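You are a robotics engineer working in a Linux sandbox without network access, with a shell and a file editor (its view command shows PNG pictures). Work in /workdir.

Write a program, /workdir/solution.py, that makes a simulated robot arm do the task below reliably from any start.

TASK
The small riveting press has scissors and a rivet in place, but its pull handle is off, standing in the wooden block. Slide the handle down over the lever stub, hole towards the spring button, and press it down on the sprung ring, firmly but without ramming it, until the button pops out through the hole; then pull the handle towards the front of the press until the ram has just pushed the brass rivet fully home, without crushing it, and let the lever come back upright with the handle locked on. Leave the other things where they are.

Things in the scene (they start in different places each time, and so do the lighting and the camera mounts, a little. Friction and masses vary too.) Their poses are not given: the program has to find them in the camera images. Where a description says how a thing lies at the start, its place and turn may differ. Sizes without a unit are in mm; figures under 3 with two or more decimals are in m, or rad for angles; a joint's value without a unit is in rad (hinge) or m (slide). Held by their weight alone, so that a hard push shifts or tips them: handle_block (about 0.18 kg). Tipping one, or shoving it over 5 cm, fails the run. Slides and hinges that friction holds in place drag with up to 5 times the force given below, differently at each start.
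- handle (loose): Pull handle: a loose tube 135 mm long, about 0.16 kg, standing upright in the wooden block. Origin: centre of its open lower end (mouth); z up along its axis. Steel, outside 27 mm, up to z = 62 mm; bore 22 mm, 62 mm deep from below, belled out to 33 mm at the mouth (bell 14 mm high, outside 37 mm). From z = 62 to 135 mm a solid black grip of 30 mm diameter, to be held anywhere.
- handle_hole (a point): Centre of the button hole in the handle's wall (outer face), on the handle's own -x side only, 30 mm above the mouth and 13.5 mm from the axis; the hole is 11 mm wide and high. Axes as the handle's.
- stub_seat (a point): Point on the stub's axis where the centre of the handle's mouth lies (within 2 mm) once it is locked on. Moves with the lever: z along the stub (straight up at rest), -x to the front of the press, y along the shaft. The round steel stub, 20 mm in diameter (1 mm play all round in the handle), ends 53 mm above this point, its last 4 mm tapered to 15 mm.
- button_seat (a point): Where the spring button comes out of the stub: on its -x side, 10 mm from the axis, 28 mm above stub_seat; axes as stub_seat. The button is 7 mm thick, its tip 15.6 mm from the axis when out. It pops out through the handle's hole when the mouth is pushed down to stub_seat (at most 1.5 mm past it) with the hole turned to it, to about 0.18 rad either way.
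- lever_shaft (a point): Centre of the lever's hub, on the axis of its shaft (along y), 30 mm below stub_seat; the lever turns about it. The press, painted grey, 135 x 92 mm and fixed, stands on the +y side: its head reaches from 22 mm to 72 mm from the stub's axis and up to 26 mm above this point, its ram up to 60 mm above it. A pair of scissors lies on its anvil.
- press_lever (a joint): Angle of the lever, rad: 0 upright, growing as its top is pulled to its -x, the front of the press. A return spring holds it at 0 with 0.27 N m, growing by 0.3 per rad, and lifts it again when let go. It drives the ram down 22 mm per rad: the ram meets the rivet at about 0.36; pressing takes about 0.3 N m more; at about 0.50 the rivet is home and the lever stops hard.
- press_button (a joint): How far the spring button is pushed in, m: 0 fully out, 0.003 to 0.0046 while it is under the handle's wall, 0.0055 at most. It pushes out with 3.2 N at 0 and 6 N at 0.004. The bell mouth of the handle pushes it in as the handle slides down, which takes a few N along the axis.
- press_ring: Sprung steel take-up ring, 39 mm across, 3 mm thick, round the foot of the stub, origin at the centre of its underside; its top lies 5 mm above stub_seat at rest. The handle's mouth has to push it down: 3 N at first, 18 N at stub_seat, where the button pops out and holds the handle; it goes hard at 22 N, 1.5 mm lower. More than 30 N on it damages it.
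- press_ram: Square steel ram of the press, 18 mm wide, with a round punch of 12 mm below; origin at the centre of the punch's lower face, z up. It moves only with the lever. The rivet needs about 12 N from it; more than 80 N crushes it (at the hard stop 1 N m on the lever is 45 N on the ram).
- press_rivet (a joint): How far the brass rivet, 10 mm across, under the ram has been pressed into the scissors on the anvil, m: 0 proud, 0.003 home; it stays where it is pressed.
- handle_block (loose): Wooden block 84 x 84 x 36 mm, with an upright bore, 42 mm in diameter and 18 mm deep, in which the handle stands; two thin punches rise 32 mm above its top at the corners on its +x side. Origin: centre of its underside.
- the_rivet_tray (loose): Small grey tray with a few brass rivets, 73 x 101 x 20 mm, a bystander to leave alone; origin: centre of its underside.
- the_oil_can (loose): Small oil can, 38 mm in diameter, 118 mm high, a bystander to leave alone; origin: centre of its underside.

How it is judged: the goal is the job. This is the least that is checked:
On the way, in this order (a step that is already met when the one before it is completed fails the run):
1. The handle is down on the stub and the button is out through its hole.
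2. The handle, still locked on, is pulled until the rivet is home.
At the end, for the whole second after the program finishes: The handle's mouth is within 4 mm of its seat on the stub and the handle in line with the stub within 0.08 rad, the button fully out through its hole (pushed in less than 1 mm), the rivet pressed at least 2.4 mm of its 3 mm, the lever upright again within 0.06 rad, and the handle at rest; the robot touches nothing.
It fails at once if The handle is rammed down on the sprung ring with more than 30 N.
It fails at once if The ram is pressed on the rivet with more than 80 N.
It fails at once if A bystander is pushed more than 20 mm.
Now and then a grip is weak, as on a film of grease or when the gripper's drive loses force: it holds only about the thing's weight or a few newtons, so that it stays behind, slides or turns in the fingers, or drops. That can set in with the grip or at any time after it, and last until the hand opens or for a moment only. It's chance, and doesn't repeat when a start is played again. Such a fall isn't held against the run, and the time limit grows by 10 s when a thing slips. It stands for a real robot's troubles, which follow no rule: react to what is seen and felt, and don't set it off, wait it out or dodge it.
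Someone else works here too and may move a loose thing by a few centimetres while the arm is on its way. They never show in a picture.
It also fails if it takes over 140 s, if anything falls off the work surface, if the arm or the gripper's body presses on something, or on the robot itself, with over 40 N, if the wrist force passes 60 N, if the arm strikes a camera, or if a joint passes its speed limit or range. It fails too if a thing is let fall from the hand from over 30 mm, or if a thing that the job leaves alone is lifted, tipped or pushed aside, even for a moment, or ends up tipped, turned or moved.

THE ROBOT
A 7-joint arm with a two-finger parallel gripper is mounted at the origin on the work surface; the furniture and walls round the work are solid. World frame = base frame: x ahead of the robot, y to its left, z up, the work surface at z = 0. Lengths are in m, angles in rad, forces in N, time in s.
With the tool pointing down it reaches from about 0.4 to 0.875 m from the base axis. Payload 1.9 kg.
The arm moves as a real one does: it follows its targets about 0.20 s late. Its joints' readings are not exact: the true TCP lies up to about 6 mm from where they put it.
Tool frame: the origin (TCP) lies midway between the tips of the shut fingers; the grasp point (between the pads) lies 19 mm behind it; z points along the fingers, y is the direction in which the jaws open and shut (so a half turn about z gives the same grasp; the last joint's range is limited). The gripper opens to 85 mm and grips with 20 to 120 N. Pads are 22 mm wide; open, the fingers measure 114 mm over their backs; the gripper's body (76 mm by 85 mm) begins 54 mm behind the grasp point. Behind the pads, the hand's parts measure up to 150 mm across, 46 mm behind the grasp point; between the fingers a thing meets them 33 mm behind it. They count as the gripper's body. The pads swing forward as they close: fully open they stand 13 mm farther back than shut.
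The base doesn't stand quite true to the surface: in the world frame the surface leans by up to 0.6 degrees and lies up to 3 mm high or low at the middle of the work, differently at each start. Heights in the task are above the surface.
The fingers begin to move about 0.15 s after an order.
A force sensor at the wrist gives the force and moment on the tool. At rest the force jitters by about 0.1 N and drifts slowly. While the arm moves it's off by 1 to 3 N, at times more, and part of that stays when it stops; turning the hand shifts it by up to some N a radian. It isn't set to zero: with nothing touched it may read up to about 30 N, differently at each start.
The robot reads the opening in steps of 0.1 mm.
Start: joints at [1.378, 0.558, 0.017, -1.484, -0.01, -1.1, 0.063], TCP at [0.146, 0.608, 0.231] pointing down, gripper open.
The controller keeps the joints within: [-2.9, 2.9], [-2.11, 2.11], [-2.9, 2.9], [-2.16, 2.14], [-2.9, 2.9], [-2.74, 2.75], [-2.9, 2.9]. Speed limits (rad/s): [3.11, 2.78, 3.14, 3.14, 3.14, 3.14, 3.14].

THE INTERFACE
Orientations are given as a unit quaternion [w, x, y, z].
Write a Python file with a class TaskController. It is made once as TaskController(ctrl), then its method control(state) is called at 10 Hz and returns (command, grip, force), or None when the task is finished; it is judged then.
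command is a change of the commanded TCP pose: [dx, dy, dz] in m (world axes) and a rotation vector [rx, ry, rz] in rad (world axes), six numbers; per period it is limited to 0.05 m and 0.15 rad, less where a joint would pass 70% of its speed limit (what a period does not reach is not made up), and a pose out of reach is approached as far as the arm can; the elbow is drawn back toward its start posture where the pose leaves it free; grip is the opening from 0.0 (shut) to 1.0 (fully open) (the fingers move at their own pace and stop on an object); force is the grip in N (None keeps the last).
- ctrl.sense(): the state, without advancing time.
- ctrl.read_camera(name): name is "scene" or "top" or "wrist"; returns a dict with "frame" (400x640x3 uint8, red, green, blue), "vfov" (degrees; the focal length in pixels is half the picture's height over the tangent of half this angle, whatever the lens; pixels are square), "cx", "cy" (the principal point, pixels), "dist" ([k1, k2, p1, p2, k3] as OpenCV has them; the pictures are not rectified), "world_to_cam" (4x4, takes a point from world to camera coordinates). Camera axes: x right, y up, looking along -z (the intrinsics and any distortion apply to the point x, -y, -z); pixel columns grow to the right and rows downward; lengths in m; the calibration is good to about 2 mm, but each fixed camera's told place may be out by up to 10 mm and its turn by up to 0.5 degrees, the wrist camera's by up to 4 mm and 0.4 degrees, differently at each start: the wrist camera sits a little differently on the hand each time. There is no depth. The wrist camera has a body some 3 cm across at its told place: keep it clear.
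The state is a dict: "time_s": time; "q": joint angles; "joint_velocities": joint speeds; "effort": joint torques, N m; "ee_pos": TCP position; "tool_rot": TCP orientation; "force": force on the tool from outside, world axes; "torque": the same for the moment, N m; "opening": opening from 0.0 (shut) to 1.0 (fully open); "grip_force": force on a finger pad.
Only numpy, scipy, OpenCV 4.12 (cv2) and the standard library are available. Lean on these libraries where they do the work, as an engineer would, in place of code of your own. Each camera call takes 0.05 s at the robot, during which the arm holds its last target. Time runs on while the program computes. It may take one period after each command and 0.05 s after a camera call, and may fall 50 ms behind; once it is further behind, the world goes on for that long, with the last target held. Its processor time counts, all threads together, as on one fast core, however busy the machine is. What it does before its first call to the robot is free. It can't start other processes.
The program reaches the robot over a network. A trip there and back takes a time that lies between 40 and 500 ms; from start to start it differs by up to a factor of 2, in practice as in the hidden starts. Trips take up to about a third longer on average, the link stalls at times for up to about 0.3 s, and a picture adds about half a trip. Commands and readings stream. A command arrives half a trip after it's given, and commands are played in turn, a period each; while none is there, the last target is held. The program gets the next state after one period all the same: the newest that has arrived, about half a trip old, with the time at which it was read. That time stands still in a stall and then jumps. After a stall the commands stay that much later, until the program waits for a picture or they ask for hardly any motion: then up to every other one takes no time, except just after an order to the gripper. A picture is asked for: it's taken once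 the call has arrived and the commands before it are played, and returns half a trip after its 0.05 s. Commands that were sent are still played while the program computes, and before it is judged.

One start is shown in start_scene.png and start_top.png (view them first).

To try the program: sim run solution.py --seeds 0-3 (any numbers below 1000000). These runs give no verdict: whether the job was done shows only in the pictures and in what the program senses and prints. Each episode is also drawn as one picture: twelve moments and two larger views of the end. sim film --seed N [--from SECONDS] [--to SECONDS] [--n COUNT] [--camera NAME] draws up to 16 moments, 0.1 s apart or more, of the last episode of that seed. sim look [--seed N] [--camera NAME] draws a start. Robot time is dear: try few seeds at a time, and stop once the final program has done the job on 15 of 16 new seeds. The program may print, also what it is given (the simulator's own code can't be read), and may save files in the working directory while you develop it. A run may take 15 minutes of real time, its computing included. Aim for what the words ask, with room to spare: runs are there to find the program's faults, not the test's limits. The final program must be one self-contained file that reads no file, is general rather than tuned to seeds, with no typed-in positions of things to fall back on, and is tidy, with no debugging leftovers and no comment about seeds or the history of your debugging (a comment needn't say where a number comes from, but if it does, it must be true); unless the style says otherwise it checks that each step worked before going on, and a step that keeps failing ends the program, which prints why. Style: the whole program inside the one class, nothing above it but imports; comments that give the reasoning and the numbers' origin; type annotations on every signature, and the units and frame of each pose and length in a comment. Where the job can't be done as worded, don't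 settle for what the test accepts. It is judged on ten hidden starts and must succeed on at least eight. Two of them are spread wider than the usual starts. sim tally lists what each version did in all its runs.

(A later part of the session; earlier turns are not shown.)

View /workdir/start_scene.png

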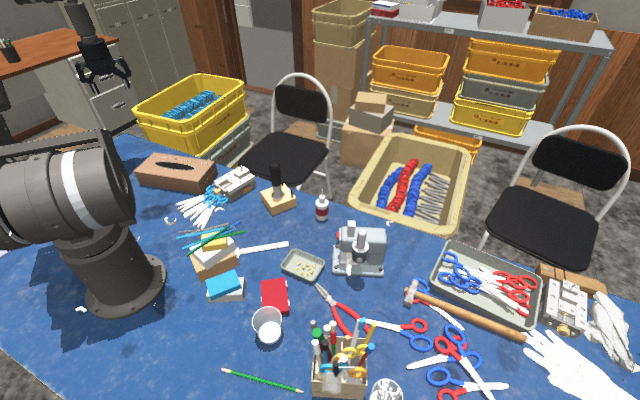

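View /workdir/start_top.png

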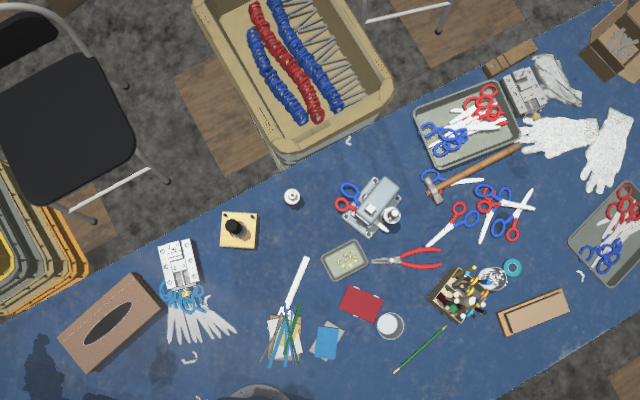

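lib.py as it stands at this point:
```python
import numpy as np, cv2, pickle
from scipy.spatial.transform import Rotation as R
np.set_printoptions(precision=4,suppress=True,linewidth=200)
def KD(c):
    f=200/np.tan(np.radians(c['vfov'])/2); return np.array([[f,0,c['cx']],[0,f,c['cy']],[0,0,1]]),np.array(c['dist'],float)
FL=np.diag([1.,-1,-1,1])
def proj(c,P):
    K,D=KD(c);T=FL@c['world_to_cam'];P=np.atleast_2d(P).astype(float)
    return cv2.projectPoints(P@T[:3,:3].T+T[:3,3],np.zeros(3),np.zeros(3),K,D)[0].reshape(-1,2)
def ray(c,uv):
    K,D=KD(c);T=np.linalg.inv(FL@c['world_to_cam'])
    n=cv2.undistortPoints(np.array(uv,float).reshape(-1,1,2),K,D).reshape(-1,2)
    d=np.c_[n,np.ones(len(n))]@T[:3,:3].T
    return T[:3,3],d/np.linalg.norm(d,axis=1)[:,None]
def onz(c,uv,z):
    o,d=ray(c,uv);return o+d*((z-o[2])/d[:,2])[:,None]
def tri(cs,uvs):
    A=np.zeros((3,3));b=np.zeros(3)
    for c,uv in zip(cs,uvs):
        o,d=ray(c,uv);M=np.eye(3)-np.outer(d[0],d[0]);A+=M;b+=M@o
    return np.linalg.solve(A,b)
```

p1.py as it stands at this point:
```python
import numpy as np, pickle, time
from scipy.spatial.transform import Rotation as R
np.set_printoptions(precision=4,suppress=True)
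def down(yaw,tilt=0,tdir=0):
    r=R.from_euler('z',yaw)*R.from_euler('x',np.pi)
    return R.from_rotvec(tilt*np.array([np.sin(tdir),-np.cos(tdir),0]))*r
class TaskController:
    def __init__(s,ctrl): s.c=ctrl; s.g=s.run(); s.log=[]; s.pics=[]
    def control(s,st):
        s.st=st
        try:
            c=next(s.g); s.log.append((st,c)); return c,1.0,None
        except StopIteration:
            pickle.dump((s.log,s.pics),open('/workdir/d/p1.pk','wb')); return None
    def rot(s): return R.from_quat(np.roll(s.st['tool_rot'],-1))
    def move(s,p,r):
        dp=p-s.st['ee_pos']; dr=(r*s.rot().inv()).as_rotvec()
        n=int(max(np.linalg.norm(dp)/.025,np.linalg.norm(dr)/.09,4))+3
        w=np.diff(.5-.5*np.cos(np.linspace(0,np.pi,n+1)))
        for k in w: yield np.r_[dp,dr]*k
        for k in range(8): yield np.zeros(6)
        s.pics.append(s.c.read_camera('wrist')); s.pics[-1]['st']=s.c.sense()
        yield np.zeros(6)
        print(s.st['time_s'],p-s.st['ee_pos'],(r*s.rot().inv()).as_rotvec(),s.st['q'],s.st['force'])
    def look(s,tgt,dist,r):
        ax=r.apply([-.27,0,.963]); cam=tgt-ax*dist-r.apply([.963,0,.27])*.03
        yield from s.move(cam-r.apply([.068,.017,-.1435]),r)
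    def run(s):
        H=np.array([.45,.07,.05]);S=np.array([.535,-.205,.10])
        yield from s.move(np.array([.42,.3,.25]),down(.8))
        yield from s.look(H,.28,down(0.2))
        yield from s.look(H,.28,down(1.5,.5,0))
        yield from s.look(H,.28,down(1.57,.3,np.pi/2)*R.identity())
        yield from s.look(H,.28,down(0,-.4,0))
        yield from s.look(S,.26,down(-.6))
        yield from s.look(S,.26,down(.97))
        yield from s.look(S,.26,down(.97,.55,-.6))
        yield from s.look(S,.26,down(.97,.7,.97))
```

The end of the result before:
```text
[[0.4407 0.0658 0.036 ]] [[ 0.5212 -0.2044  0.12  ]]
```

```bash
cd /workdir; sed -i 's/H,.28/H,.31/; s/\[.45,.07,.05\]/[.441,.066,.05]/; s/\[.535,-.205,.10\]/[.521,-.204,.10]/' p1.py; sim run p1.py --seeds 0; python3 -c "
from lib import *
log,p=pickle.load(open('d/p1.pk','rb'))
im=[c['frame'][...,::-1] for c in p[1:]]
cv2.imwrite('m.png',np.vstack([np.hstack(im[i:i+2]) for i in range(0,8,2)]))"
```

View /workdir/m.png

```text
seed 0: ran (30.35 s)
  peaks (forces smoothed over 0.04 s; joint_speed as a share of its limit): {'wrist_N': 1.19, 'joint_speed': 0.67}
  printed:
    3.3583 [-0.0016 -0.0016 -0.002 ] [-0.003   0.0033 -0.    ] [ 0.8099  0.3929 -0.168  -1.7211  0.0752 -1.0294 -0.1841] [  4.6973   7.8608 -13.9875]
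    6.175 [0.0017 0.0011 0.0022] [ 0.0007 -0.0051  0.0011] [ 0.5264  0.3443 -0.3307 -1.9513  0.1439 -0.8736 -0.0784] [  4.9898   7.5268 -13.7688]
    9.6833 [0.0013 0.0099 0.0029] [-0.043  -0.2249  0.3846] [ 1.1536  1.0709 -1.5648 -2.156   1.3078 -1.0703 -2.1172] [  4.4202   8.1573 -13.8845]
    12.35 [-0.0011 -0.0001 -0.0005] [-0.0006  0.0018 -0.0009] [ 0.4396  0.6169 -0.8629 -1.8287  0.822  -1.1634 -2.367 ] [  4.1501   8.5148 -13.7081]
    16.175 [ 0.0001 -0.      0.0001] [-0.0005  0.0003  0.0004] [ 0.4603  0.7543 -0.4839 -1.4224  0.3375 -1.4548 -0.0845] [  4.8851   7.4063 -14.1887]
    19.2083 [ 0.0002 -0.0001  0.0001] [-0.0003 -0.0003  0.0001] [-0.0129  0.532  -0.3765 -1.6608  0.2248 -0.9921  0.1344] [  4.8511   6.7225 -13.8147]
    22.925 [ 0.     -0.0001  0.0002] [ 0.0004  0.0003 -0.0006] [-0.3662  0.4258  0.0206 -1.759  -0.0108 -0.9565 -1.3118] [  4.5383   8.4636 -13.6669]
    25.5417 [-0.0037 -0.001   0.002 ] [-0.0423 -0.0449 -0.0037] [ 0.3161  0.4303 -0.6588 -2.1533  0.5349 -0.196  -1.7089] [  4.6969   8.1795 -13.8619]
    28.4167 [-0.0008  0.0013 -0.0007] [0.0016 0.0016 0.0003] [-0.9228  0.608   0.0532 -1.7246  0.7139 -1.1443 -2.2638] [  4.0575   8.036  -12.8256]
seed 0 drawn, picture: /workdir/pics/film_2_0.png
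1 run
```

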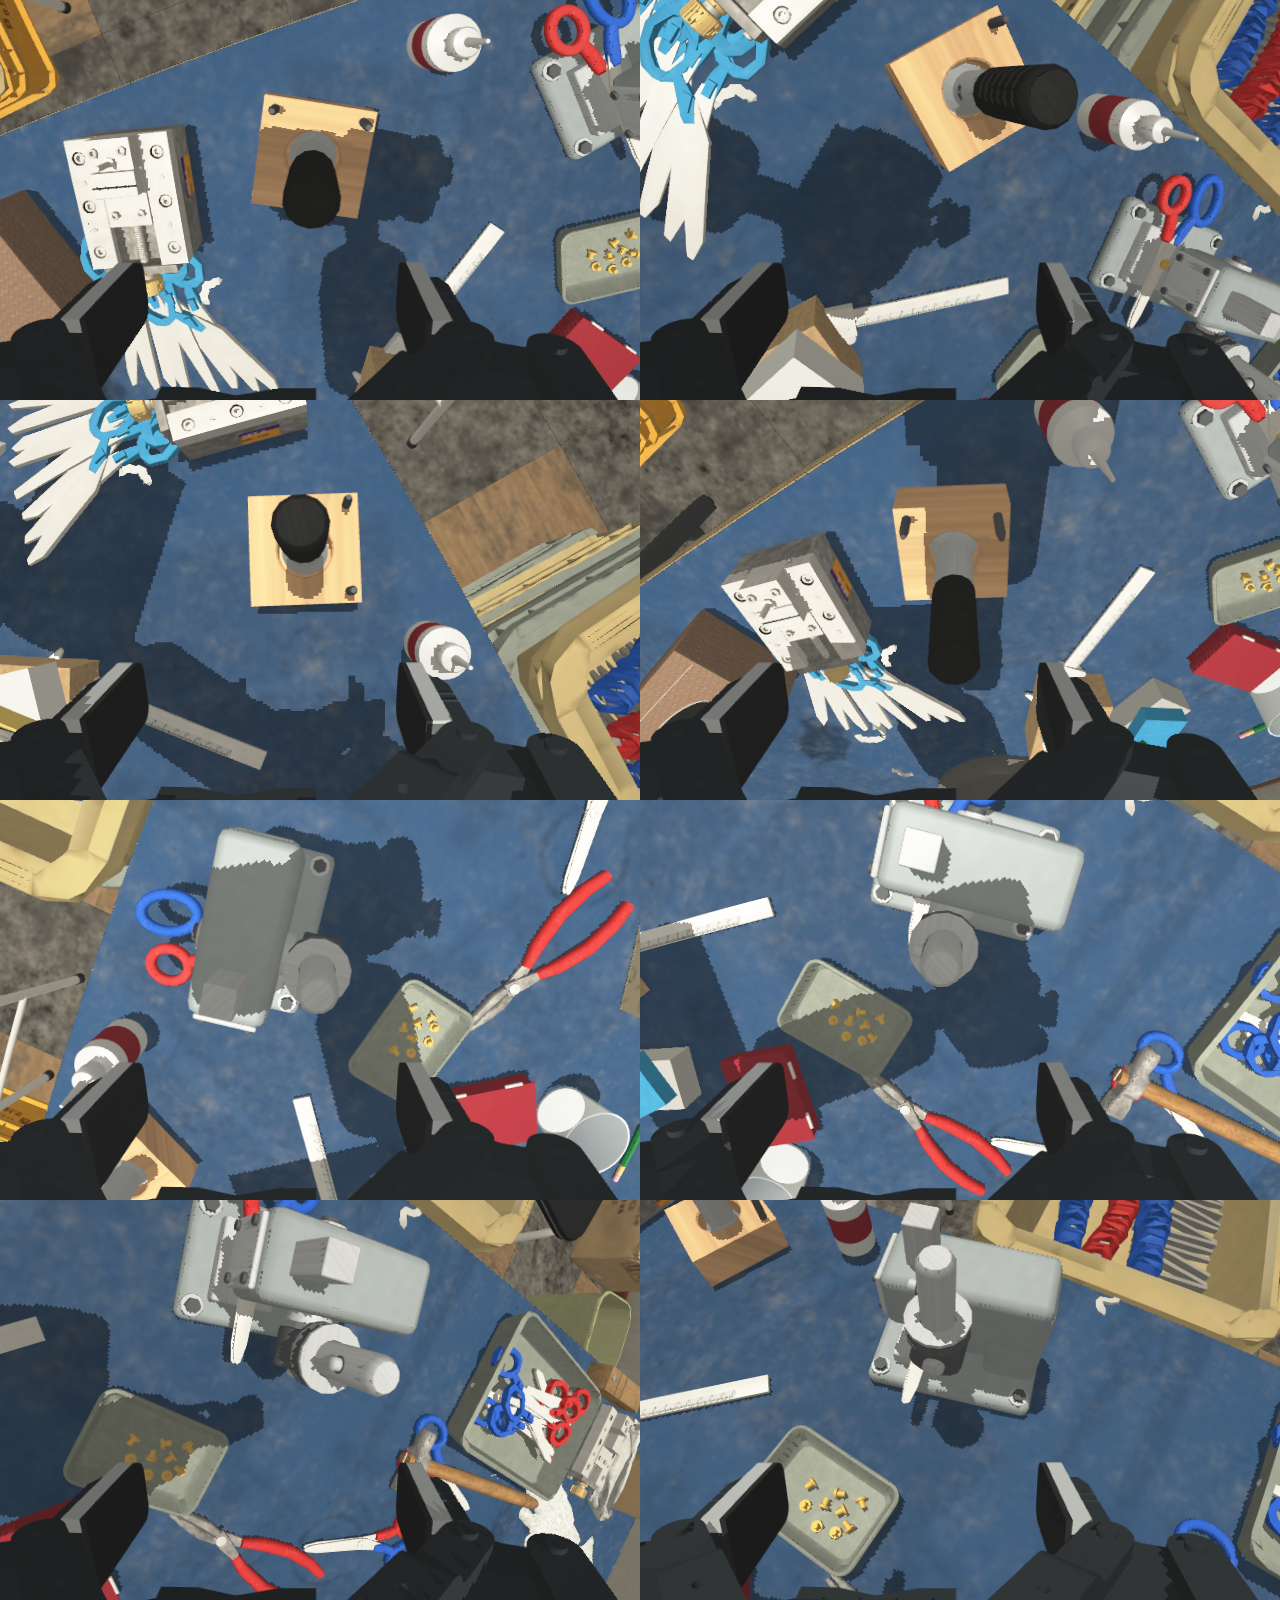

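```bash
cd /workdir; python3 -c "
from lib import *
log,p=pickle.load(open('d/p1.pk','rb'))
def cr(i,x,y,h=60,s=5): return cv2.resize(p[i]['frame'][max(y-h,0):max(y-h,0)+2*h,x-h:x+h,::-1],None,fx=s,fy=s,interpolation=cv2.INTER_CUBIC)
cv2.imwrite('m.png',np.vstack([np.hstack([cr(2,340,90),cr(1,312,160),cr(4,314,160)]),np.hstack([cr(5,315,170),cr(6,305,145),cr(7,340,160)])]))
from scipy.optimize import least_squares
Q=np.array([s['q'] for s,c in log]);P=np.array([s['ee_pos'] for s,c in log]);RR=R.from_quat([np.roll(s['tool_rot'],-1) for s,c in log])
import itertools
for sg in itertools.product([1,-1],repeat=3):
  ax=['z','y','z','y','z','y','z'];S=[1,sg[0],1,sg[1],1,sg[2],1]
  r=R.identity(len(Q));Ms=[r.as_matrix()]
  for j in range(7):
    r=r*R.from_euler(ax[j],S[j]*Q[:,j]);Ms.append(r.as_matrix())
  d=(r.inv()*RR).as_rotvec()
  A=np.concatenate(Ms,2).reshape(-1,24);x=np.linalg.lstsq(A,P.ravel(),rcond=1e-3)[0]
  e=np.std(A@x-P.ravel())
  if e<.01: print(sg,(r.inv()*RR).mean().as_rotvec(),e,x.reshape(-1,3))
for c in p:
  T=np.linalg.inv(c['world_to_cam']);s=c['st'];r=R.from_quat(np.roll(s['tool_rot'],-1));print(r.inv().apply(T[:3,3]-s['ee_pos']),(r.inv()*R.from_matrix(T[:3,:3])).as_rotvec())
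cum=P[0].copy()
for s,c in log[:45]:
  print(s['time_s'],cum-s['ee_pos'],c[:3],s['force']);cum+=c[:3]
"
```

View /workdir/m.png

```text
(1, -1, -1) [0.     0.     3.1416] 4.139211663170524e-16 [[ 0.     -0.      0.1507]
 [ 0.      0.045   0.1507]
 [-0.      0.045   0.2549]
 [-0.     -0.0349  0.2549]
 [ 0.     -0.0349  0.1978]
 [ 0.     -0.027   0.1978]
 [ 0.     -0.027   0.1612]
 [ 0.      0.      0.1612]]
[ 0.0672  0.017  -0.142 ] [2.0738 2.0758 0.288 ]
[ 0.0673  0.017  -0.144 ] [2.0749 2.0817 0.2868]
[ 0.0675  0.017  -0.1436] [2.0756 2.0763 0.2848]
[ 0.0676  0.0182 -0.1438] [2.075  2.0749 0.2842]
[ 0.0682  0.0168 -0.1442] [2.0757 2.0767 0.2823]
[ 0.0675  0.0169 -0.1434] [2.0751 2.0764 0.2848]
[ 0.0668  0.0156 -0.1433] [2.0761 2.0754 0.2877]
[ 0.0672  0.0175 -0.1435] [2.0739 2.0776 0.2846]
[ 0.0676  0.018  -0.1439] [2.0758 2.0752 0.2834]
0.0 [0. 0. 0.] [ 0.0019 -0.0021  0.0001] [  4.2433   8.2588 -13.84  ]
0.0 [ 0.0019 -0.0021  0.0001] [ 0.0056 -0.0062  0.0004] [  4.2433   8.2588 -13.84  ]
0.0 [ 0.0074 -0.0083  0.0005] [ 0.0091 -0.0102  0.0007] [  4.2433   8.2588 -13.84  ]
0.0417 [ 0.0165 -0.0185  0.0012] [ 0.0124 -0.0139  0.0009] [  4.3411   8.1926 -13.871 ]
0.1667 [ 0.0289 -0.0324  0.0021] [ 0.0153 -0.0172  0.0011] [  4.2892   8.2887 -13.8361]
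0.25 [ 0.0442 -0.0496  0.0032] [ 0.0179 -0.02    0.0013] [  4.2071   8.2056 -13.8548]
0.3417 [ 0.0621 -0.0696  0.0044] [ 0.0199 -0.0223  0.0014] [  4.2166   8.2829 -13.8211]
0.4333 [ 0.082  -0.092   0.0059] [ 0.0214 -0.024   0.0015] [  4.2265   8.2704 -13.8814]
0.55 [ 0.1026 -0.1157  0.0067] [ 0.0223 -0.025   0.0016] [  3.4173   9.2471 -14.3486]
0.6583 [ 0.1179 -0.1332  0.0078] [ 0.0226 -0.0254  0.0016] [  3.3558   9.1621 -13.8135]
0.7417 [ 0.1323 -0.1493  0.0086] [ 0.0223 -0.025   0.0016] [  1.8997   7.8305 -13.9657]
0.8667 [ 0.1384 -0.1565  0.0086] [ 0.0214 -0.024   0.0015] [  3.5818   7.7993 -14.7275]
0.9417 [ 0.148  -0.1675  0.0092] [ 0.0199 -0.0223  0.0014] [  3.2467   7.4    -15.1628]
1.025 [ 0.1532 -0.1735  0.0095] [ 0.0179 -0.02    0.0013] [  6.2307   9.6526 -13.7728]
1.1667 [ 0.143  -0.1624  0.0087] [ 0.0153 -0.0172  0.0011] [  5.0804   8.0041 -14.9155]
1.2583 [ 0.1388 -0.1579  0.0083] [ 0.0124 -0.0139  0.0009] [  3.2794   8.5381 -14.1055]
1.3667 [ 0.1273 -0.1449  0.0073] [ 0.0091 -0.0102  0.0007] [  4.3051  10.9324 -15.0678]
1.4417 [ 0.1196 -0.1363  0.0067] [ 0.0056 -0.0062  0.0004] [  4.6515   6.4125 -14.1942]
1.5333 [ 0.105  -0.1197  0.0056] [ 0.0019 -0.0021  0.0001] [  3.6512   9.3458 -14.6707]
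1.625 [ 0.0873 -0.0996  0.0044] [0. 0. 0.] [  4.9579   9.5024 -12.2559]
1.7667 [ 0.0593 -0.0681  0.0024] [0. 0. 0.] [  4.1903  10.4052 -14.9017]
1.825 [ 0.0487 -0.0564  0.0018] [0. 0. 0.] [  4.842    8.4267 -13.6076]
1.925 [ 0.033  -0.0381  0.0012] [0. 0. 0.] [  6.3707   8.4405 -13.6825]
2.05 [ 0.0183 -0.0186  0.0008] [0. 0. 0.] [  6.6104   8.1866 -13.5418]
2.1667 [ 0.0102 -0.0056  0.0004] [0. 0. 0.] [  4.1718   7.4345 -14.7183]
2.225 [ 0.0064 -0.0025 -0.0007] [0. 0. 0.] [  4.2871   7.5534 -13.5646]
2.35 [ 0.0012  0.0009 -0.002 ] [0. 0. 0.] [  4.92     8.0953 -14.0876]
2.4667 [-0.0002  0.0021 -0.0015] [0. 0. 0.] [  4.8136   7.9542 -13.9141]
3.3583 [-0.0016 -0.0016 -0.002 ] [ 0.0001 -0.0045 -0.0008] [  4.6973   7.8608 -13.9875]
3.4917 [-0.0015 -0.0061 -0.003 ] [ 0.0002 -0.0131 -0.0023] [  4.68     8.1176 -13.8966]
3.5417 [-0.001  -0.0189 -0.0051] [ 0.0003 -0.0206 -0.0036] [  5.0776   8.0933 -14.3143]
3.6917 [ 0.0003 -0.0387 -0.0079] [ 0.0004 -0.0265 -0.0047] [  4.6677   7.9279 -13.9606]
3.775 [ 0.0008 -0.0652 -0.0125] [ 0.0004 -0.0302 -0.0053] [  4.7075   8.0105 -13.9614]
3.8583 [ 0.0013 -0.0954 -0.0177] [ 0.0004 -0.0315 -0.0055] [  4.7253   8.0379 -13.9576]
3.9917 [ 0.002  -0.127  -0.0231] [ 0.0004 -0.0302 -0.0053] [  4.6725   8.5353 -13.8046]
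4.075 [ 0.0028 -0.1558 -0.0281] [ 0.0004 -0.0265 -0.0047] [  5.0374   8.3023 -13.3004]
4.1833 [ 0.0033 -0.1773 -0.0313] [ 0.0003 -0.0206 -0.0036] [  5.1731   7.41   -13.6034]
4.3 [ 0.0031 -0.1831 -0.0321] [ 0.0002 -0.0131 -0.0023] [  4.9474   8.5473 -12.9198]
4.375 [ 0.0019 -0.1793 -0.0322] [ 0.0001 -0.0045 -0.0008] [  3.2726   9.7429 -14.0074]
4.4917 [ 0.0011 -0.1581 -0.0292] [0. 0. 0.] [  5.1446   9.6939 -14.3728]
4.5833 [ 0.0008 -0.1352 -0.0249] [0. 0. 0.] [  5.3857   8.0217 -14.4393]
4.6917 [ 0.0002 -0.1032 -0.0193] [0. 0. 0.] [  3.7991   5.5581 -13.2449]
4.7583 [-0.     -0.0832 -0.016 ] [0. 0. 0.] [  4.108    6.2897 -12.8772]
4.9 [-0.0002 -0.0446 -0.0094] [0. 0. 0.] [  5.9843   5.9752 -13.2126]
4.9833 [-0.0002 -0.0264 -0.0066] [0. 0. 0.] [  6.5464   6.8019 -12.9503]
```

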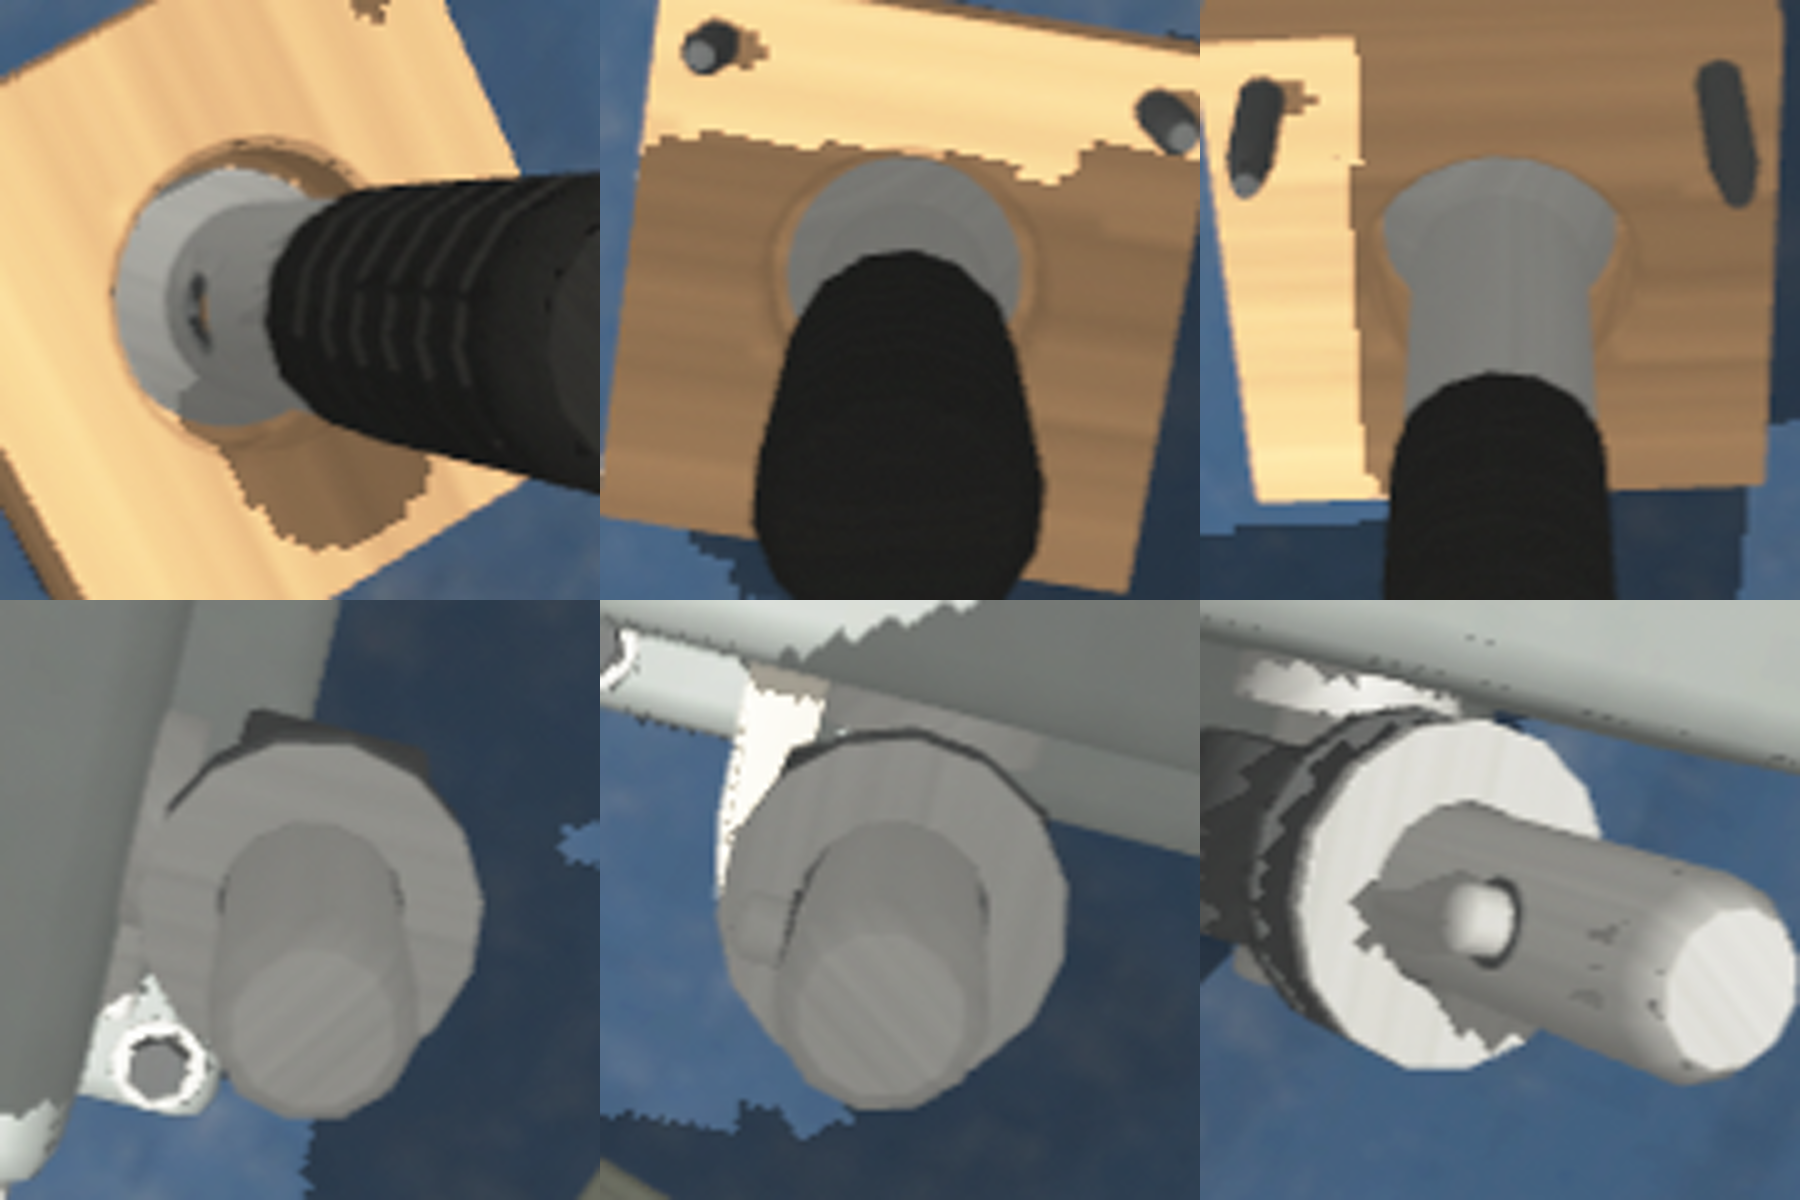

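```bash
cd /workdir; cat > g.py <<'E'
from lib import *
log,p=pickle.load(open('d/p1.pk','rb'))
cs=[p[5],p[6],p[7],p[8]];uv=[(317.5,195.5),(301.5,167),(384.5,177.5),(296,56)]
S=tri(cs,uv);print(S,[proj(c,S) for c in cs])
def ortho(c,z,yaw,h=.11,s=.0004):
    g=np.arange(-h,h,s);X,Y=np.meshgrid(g,-g);r=R.from_euler('z',yaw)
    P=r.apply(np.c_[X.ravel(),Y.ravel()+.03,0*X.ravel()])+[S[0],S[1],z]
    m=proj(c,P).reshape(*X.shape,2).astype(np.float32)
    im=cv2.remap(c['frame'][...,::-1].copy(),m,None,cv2.INTER_CUBIC)
    for v in range(-100,140,20):
        x=int((v/1e3+h)/s);cv2.line(im,(x,0),(x,8),(0,255,255));cv2.putText(im,str(v),(x-8,20),0,.33,(0,255,255))
        y=int((h-(v/1e3-.03))/s);cv2.putText(im,str(v),(8,y+3),0,.33,(0,255,255))
        for u in range(-100,140,20): cv2.circle(im,(int((u/1e3+h)/s),y),1,(0,255,255),-1)
    return im
yaw=-.82
cv2.imwrite('m.png',np.vstack([np.hstack([ortho(c,z,yaw) for c in cs]) for z in (.015,S[2]-.057)]))
E
python3 g.py
```

View /workdir/m.png

```text
[ 0.5116 -0.1984  0.1751] [array([[321.0285, 189.9977]]), array([[299.2821, 166.2066]]), array([[388.2572, 174.3793]]), array([[289.7173,  56.2397]])]
```

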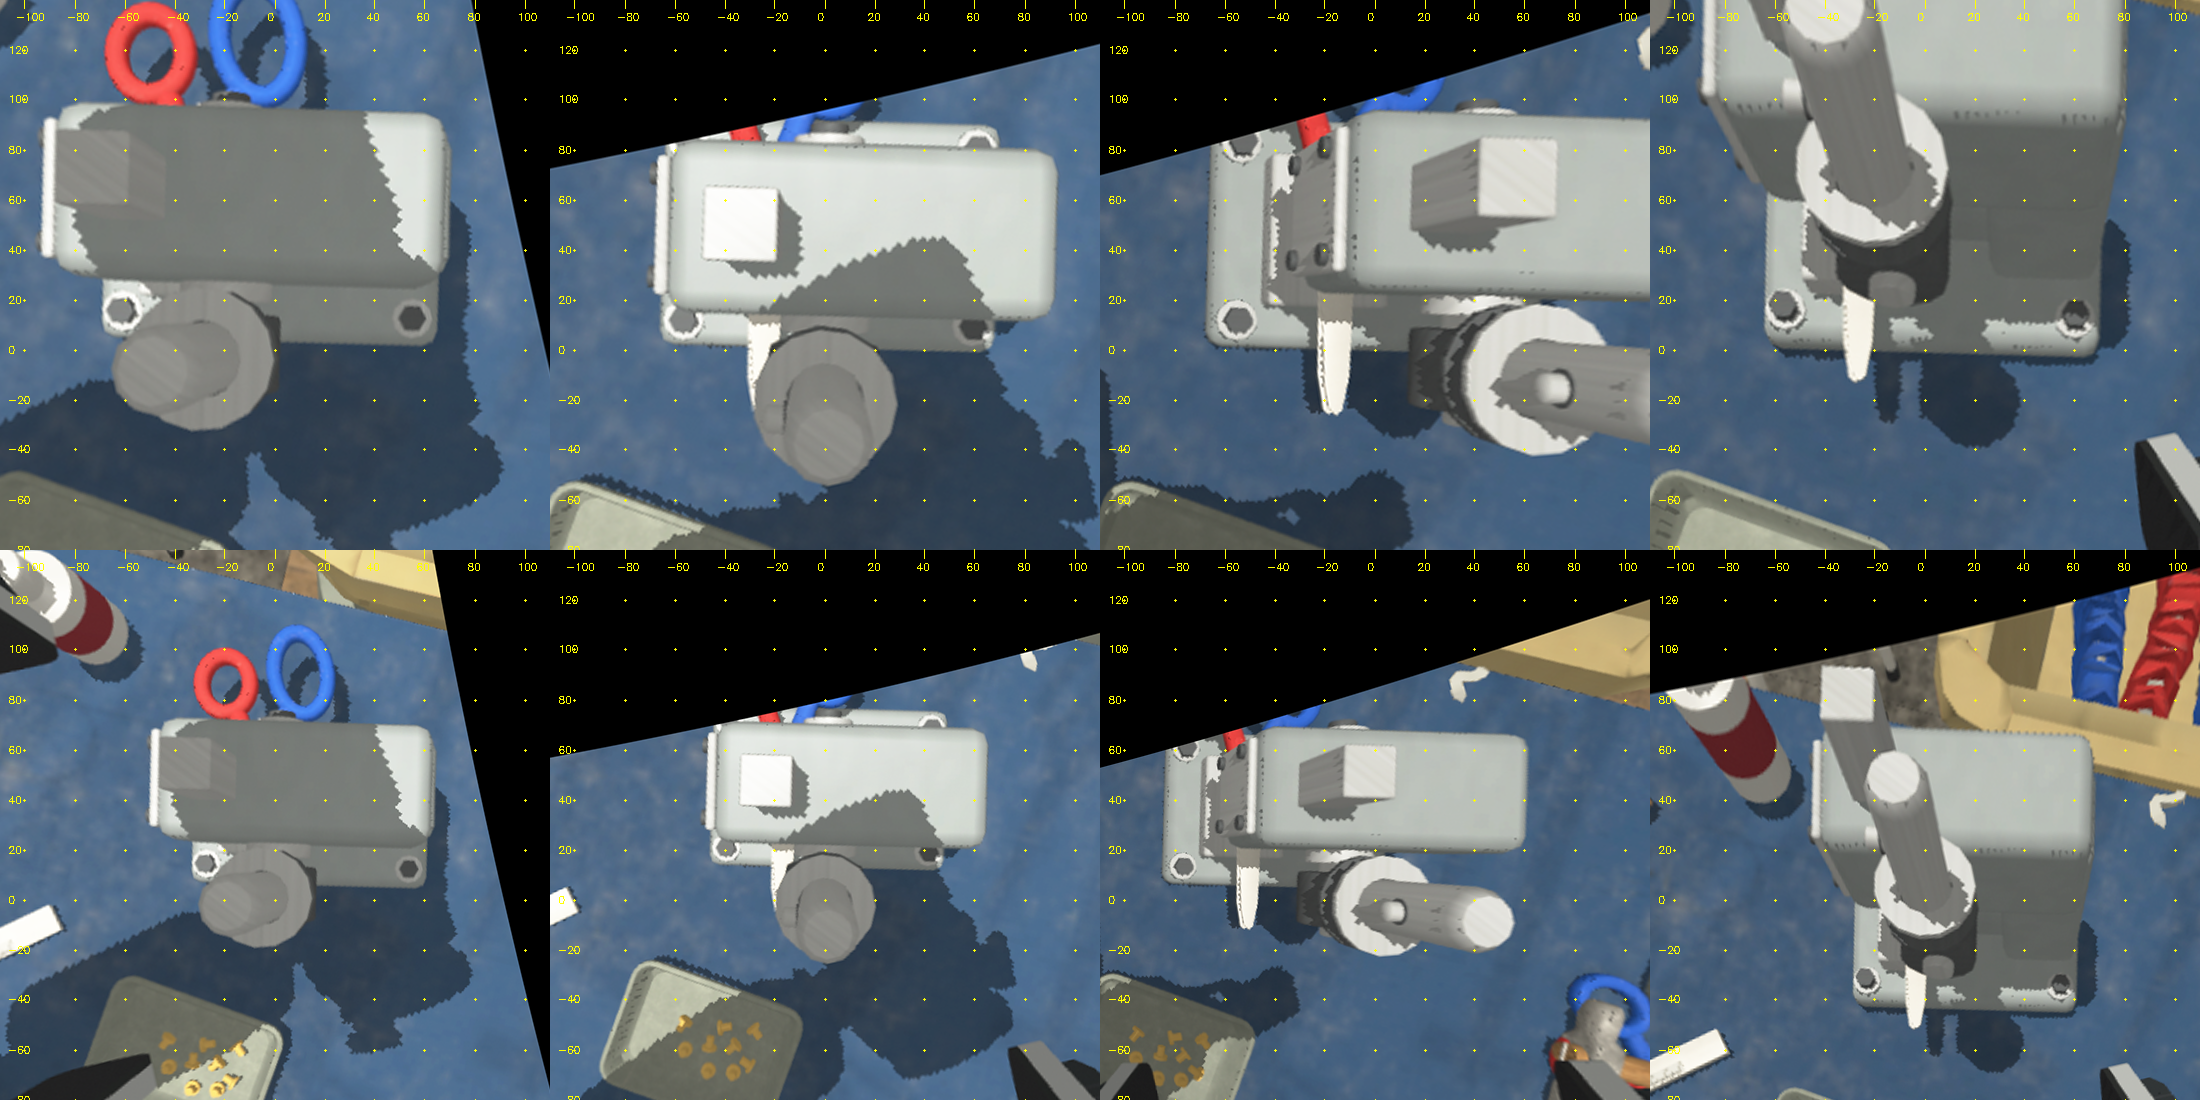

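```bash
cd /workdir; cat > vis.py <<'E'
import cv2
import numpy as np
from scipy.ndimage import gaussian_filter1d, map_coordinates
from scipy.optimize import least_squares
from scipy.spatial.transform import Rotation
class V:
    @staticmethod
    def project(cam, pts, mount=np.zeros(3)):
        w2c = cam["world_to_cam"]
        c = (np.atleast_2d(pts) @ w2c[:3, :3].T + w2c[:3, 3] - mount) * [1, -1, -1]
        f = cam["frame"].shape[0] / 2 / np.tan(np.radians(cam["vfov"]) / 2)
        k = np.array([[f, 0, cam["cx"]], [0, f, cam["cy"]], [0, 0, 1]])
        n = c[:, :2] / c[:, 2:]
        r2=(n*n).sum(1)[:,None]; k1,k2,p1,p2,k3=cam['dist']
        return n*(1+r2*(k1+r2*(k2+r2*k3)))*f+[cam['cx'],cam['cy']]
    @staticmethod
    def drum(r, z0, z1, x=0., y=0.):
        a = np.linspace(0, 2*np.pi, 32, endpoint=False)
        return np.vstack([np.c_[x+r*np.cos(a), y+r*np.sin(a), np.full(32, z)] for z in (z0, z1)])
    @staticmethod
    def box(x0,x1,y0,y1,z0,z1,r):
        d=Rotation.from_euler('z',np.arange(16)*np.pi/8).apply([r,0,0])
        ball=np.vstack([d,d*.707+[0,0,.707*r],[[0,0,r]]])
        top=np.vstack([ball+[x,y,z1-r] for x in (x0+r,x1-r) for y in (y0+r,y1-r)])
        bot=np.vstack([d+[x,y,z0] for x in (x0+r,x1-r) for y in (y0+r,y1-r)])
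        return np.vstack([top,bot])
    @staticmethod
    def place(pose, pts):
        return Rotation.from_rotvec(pose[3:6]).apply(pts)+pose[:3]
    def outline(self, cam, parts, pose, mount):
        uvs=[self.project(cam,self.place(pose,p),mount).astype(np.float32) for p in parts]
        hulls=[cv2.convexHull(u,returnPoints=False).ravel() for u in uvs]
        out=[]
        for i,(p,u,h) in enumerate(zip(parts,uvs,hulls)):
            cover=np.zeros((400,640),np.uint8)
            for j in range(len(parts)):
                if j!=i: cv2.fillConvexPoly(cover,np.round(uvs[j][hulls[j]]).astype(np.int32),1)
            h=np.r_[h,h[0]]
            seg=np.diff(u[h],axis=0); ln=np.linalg.norm(seg,axis=1); arc=np.r_[0,np.cumsum(ln)]
            s=np.arange(1,arc[-1],3.); k=np.searchsorted(arc,s)-1; w=((s-arc[k])/ln[k])[:,None]
            X=p[h[k]]*(1-w)+p[h[k+1]]*w
            n=np.c_[seg[k,1],-seg[k,0]]/ln[k,None]
            px=self.project(cam,self.place(pose,X),mount)
            q=np.round(px+2*n).astype(int)
            ok=(q>5).all(1)&(q<[634,394]).all(1)
            ok[ok]=cover[q[ok,1],q[ok,0]]==0
            out.append((X[ok],px[ok],n[ok],np.full(ok.sum(),i)))
        return [np.concatenate(a) for a in zip(*out)]
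    def edges(self, feat, px, n, reach):
        t=np.arange(-reach-3,reach+3.1,.5)
        g=px[:,None]+t[None,:,None]*n[:,None]
        prof=map_coordinates(feat,[g[...,1],g[...,0]],order=1,mode='nearest')
        drop=-gaussian_filter1d(prof,2,axis=1,order=1)*5
        k=np.argmax((drop*np.exp(-.5*(t/reach)**2))[:,6:-6],axis=1)+6
        i=np.arange(len(k)); a,b,c=drop[i,k-1],drop[i,k],drop[i,k+1]
        off=t[k]+.5*np.clip(.5*(a-c)/np.minimum(a-2*b+c,-1e-6),-1,1)
        return px+off[:,None]*n, b>.35
def grey(fr):
    f=fr.astype(np.float32); return np.clip((.27-(f[...,2]-f[...,0])/(f[...,2]+f[...,0]+1))/.2,0,1)
E
cat > g2.py <<'E'
from lib import *
from vis import *
v=V()
log,p=pickle.load(open('d/p1.pk','rb'))
cs=p[5:9]
def parts(g):
    seat,bx0,by0,bh,hx0,hx1,cx0,r=g
    return [v.box(bx0,bx0+135,by0,by0+92,0,bh,3)/1e3,v.box(hx0,hx1,22,72,seat-45,seat-4,r)/1e3,v.box(cx0,hx1,22,72,bh,seat-4,r)/1e3,
     v.drum(19.5,seat+2,seat+5)/1e3,np.vstack([v.drum(10,seat,seat+49),v.drum(7.5,seat,seat+53)])/1e3,v.box(-31,-13,38,56,seat-4,seat+30,.3)/1e3]
g=np.array([122,-67.5,1,14,-46,63,20,5.]);pose=np.array([.5116,-.1984,0,0,0,-.84]);m=np.zeros(3)
for reach in (15,10,6,4,3,3,3):
    obs=[]
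    for c in cs:
        X,px,n,idx=v.outline(c,parts(g),pose,m);e,ok=v.edges(grey(c['frame']),px,n,reach);obs.append((X[ok],e[ok],n[ok],idx[ok],px))
    P0=parts(g)
    from scipy.spatial import cKDTree
    def res(x):
        P=parts(x[7:]);o=[]
        for c,(X,e,n,idx,_) in zip(cs,obs):
            Y=X.copy()
            for i in range(len(P)):
                s=idx==i
                if s.any():
                    d,k=cKDTree(P0[i]).query(X[s]);Y[s]+=(P[i]-P0[i])[k]
            o.append(((v.project(c,v.place(np.r_[x[:3],0,0,x[3]],Y),x[4:7])-e)*n).sum(1))
        return np.r_[np.concatenate(o),x[4:7]/.003,(x[7:]-g)/3]
    r=least_squares(res,np.r_[pose[[0,1,2,5]],m,g],loss='cauchy',f_scale=reach/4,x_scale='jac');x=r.x
    pose=np.r_[x[:3],0,0,x[3]];m=x[4:7];g=x[7:];print(pose,m,g,np.median(abs(r.fun)))
ims=[]
for c,o in zip(cs,obs):
    im=cv2.resize(c['frame'][:260,130:480,::-1],None,fx=3,fy=3,interpolation=cv2.INTER_CUBIC)
    for q in o[4]: cv2.circle(im,tuple(((q-[130,0])*3+1).astype(int)),1,(0,255,255),-1)
    for q in o[1]: cv2.circle(im,tuple(((q-[130,0])*3+1).astype(int)),1,(0,0,255),-1)
    ims.append(im)
cv2.imwrite('m.png',np.vstack([np.hstack(ims[:2]),np.hstack(ims[2:])]))
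E
python3 g2.py
```

View /workdir/m.png

```text
[ 0.5129 -0.197   0.0154  0.      0.     -0.8524] [ 0.0004  0.004  -0.0056] [101.5976 -66.8461   1.2145  -2.034  -51.1049  65.2174  20.199    5.5888] 0.7887750369114537
[ 0.5131 -0.197   0.0089  0.      0.     -0.8503] [ 0.0003  0.004  -0.0044] [108.1098 -67.2578   1.3092   9.2335 -51.394   65.5446  20.1843   5.9928] 0.6375694515126715
[ 0.5131 -0.197   0.0151  0.      0.     -0.8491] [ 0.0004  0.004  -0.0042] [102.0051 -67.2258   1.3273  -2.7822 -51.6466  65.817   19.7406   6.3842] 0.5622752220887954
[ 0.5131 -0.197   0.0093  0.      0.     -0.8485] [ 0.0004  0.004  -0.0042] [107.7626 -67.2509   1.2801   8.9527 -51.8439  66.0281  18.5529   6.7123] 0.4601198339435685
[ 0.5131 -0.197   0.0152  0.      0.     -0.8485] [ 0.0004  0.004  -0.004 ] [101.8523 -67.2798   1.2675  -3.1    -51.9409  66.1433  17.2439   6.9434] 0.39998459825264626
[ 0.5131 -0.197   0.0092  0.      0.     -0.8484] [ 0.0004  0.0041 -0.0041] [107.9292 -67.2764   1.2663   9.0499 -51.9374  66.1617  15.1299   7.1482] 0.38494191713505266
[ 0.5131 -0.197   0.0153  0.      0.     -0.8484] [ 0.0004  0.0041 -0.0041] [101.9809 -67.2921   1.2466  -3.1691 -51.968   66.1489  13.3653   7.3647] 0.3793414129317959
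```

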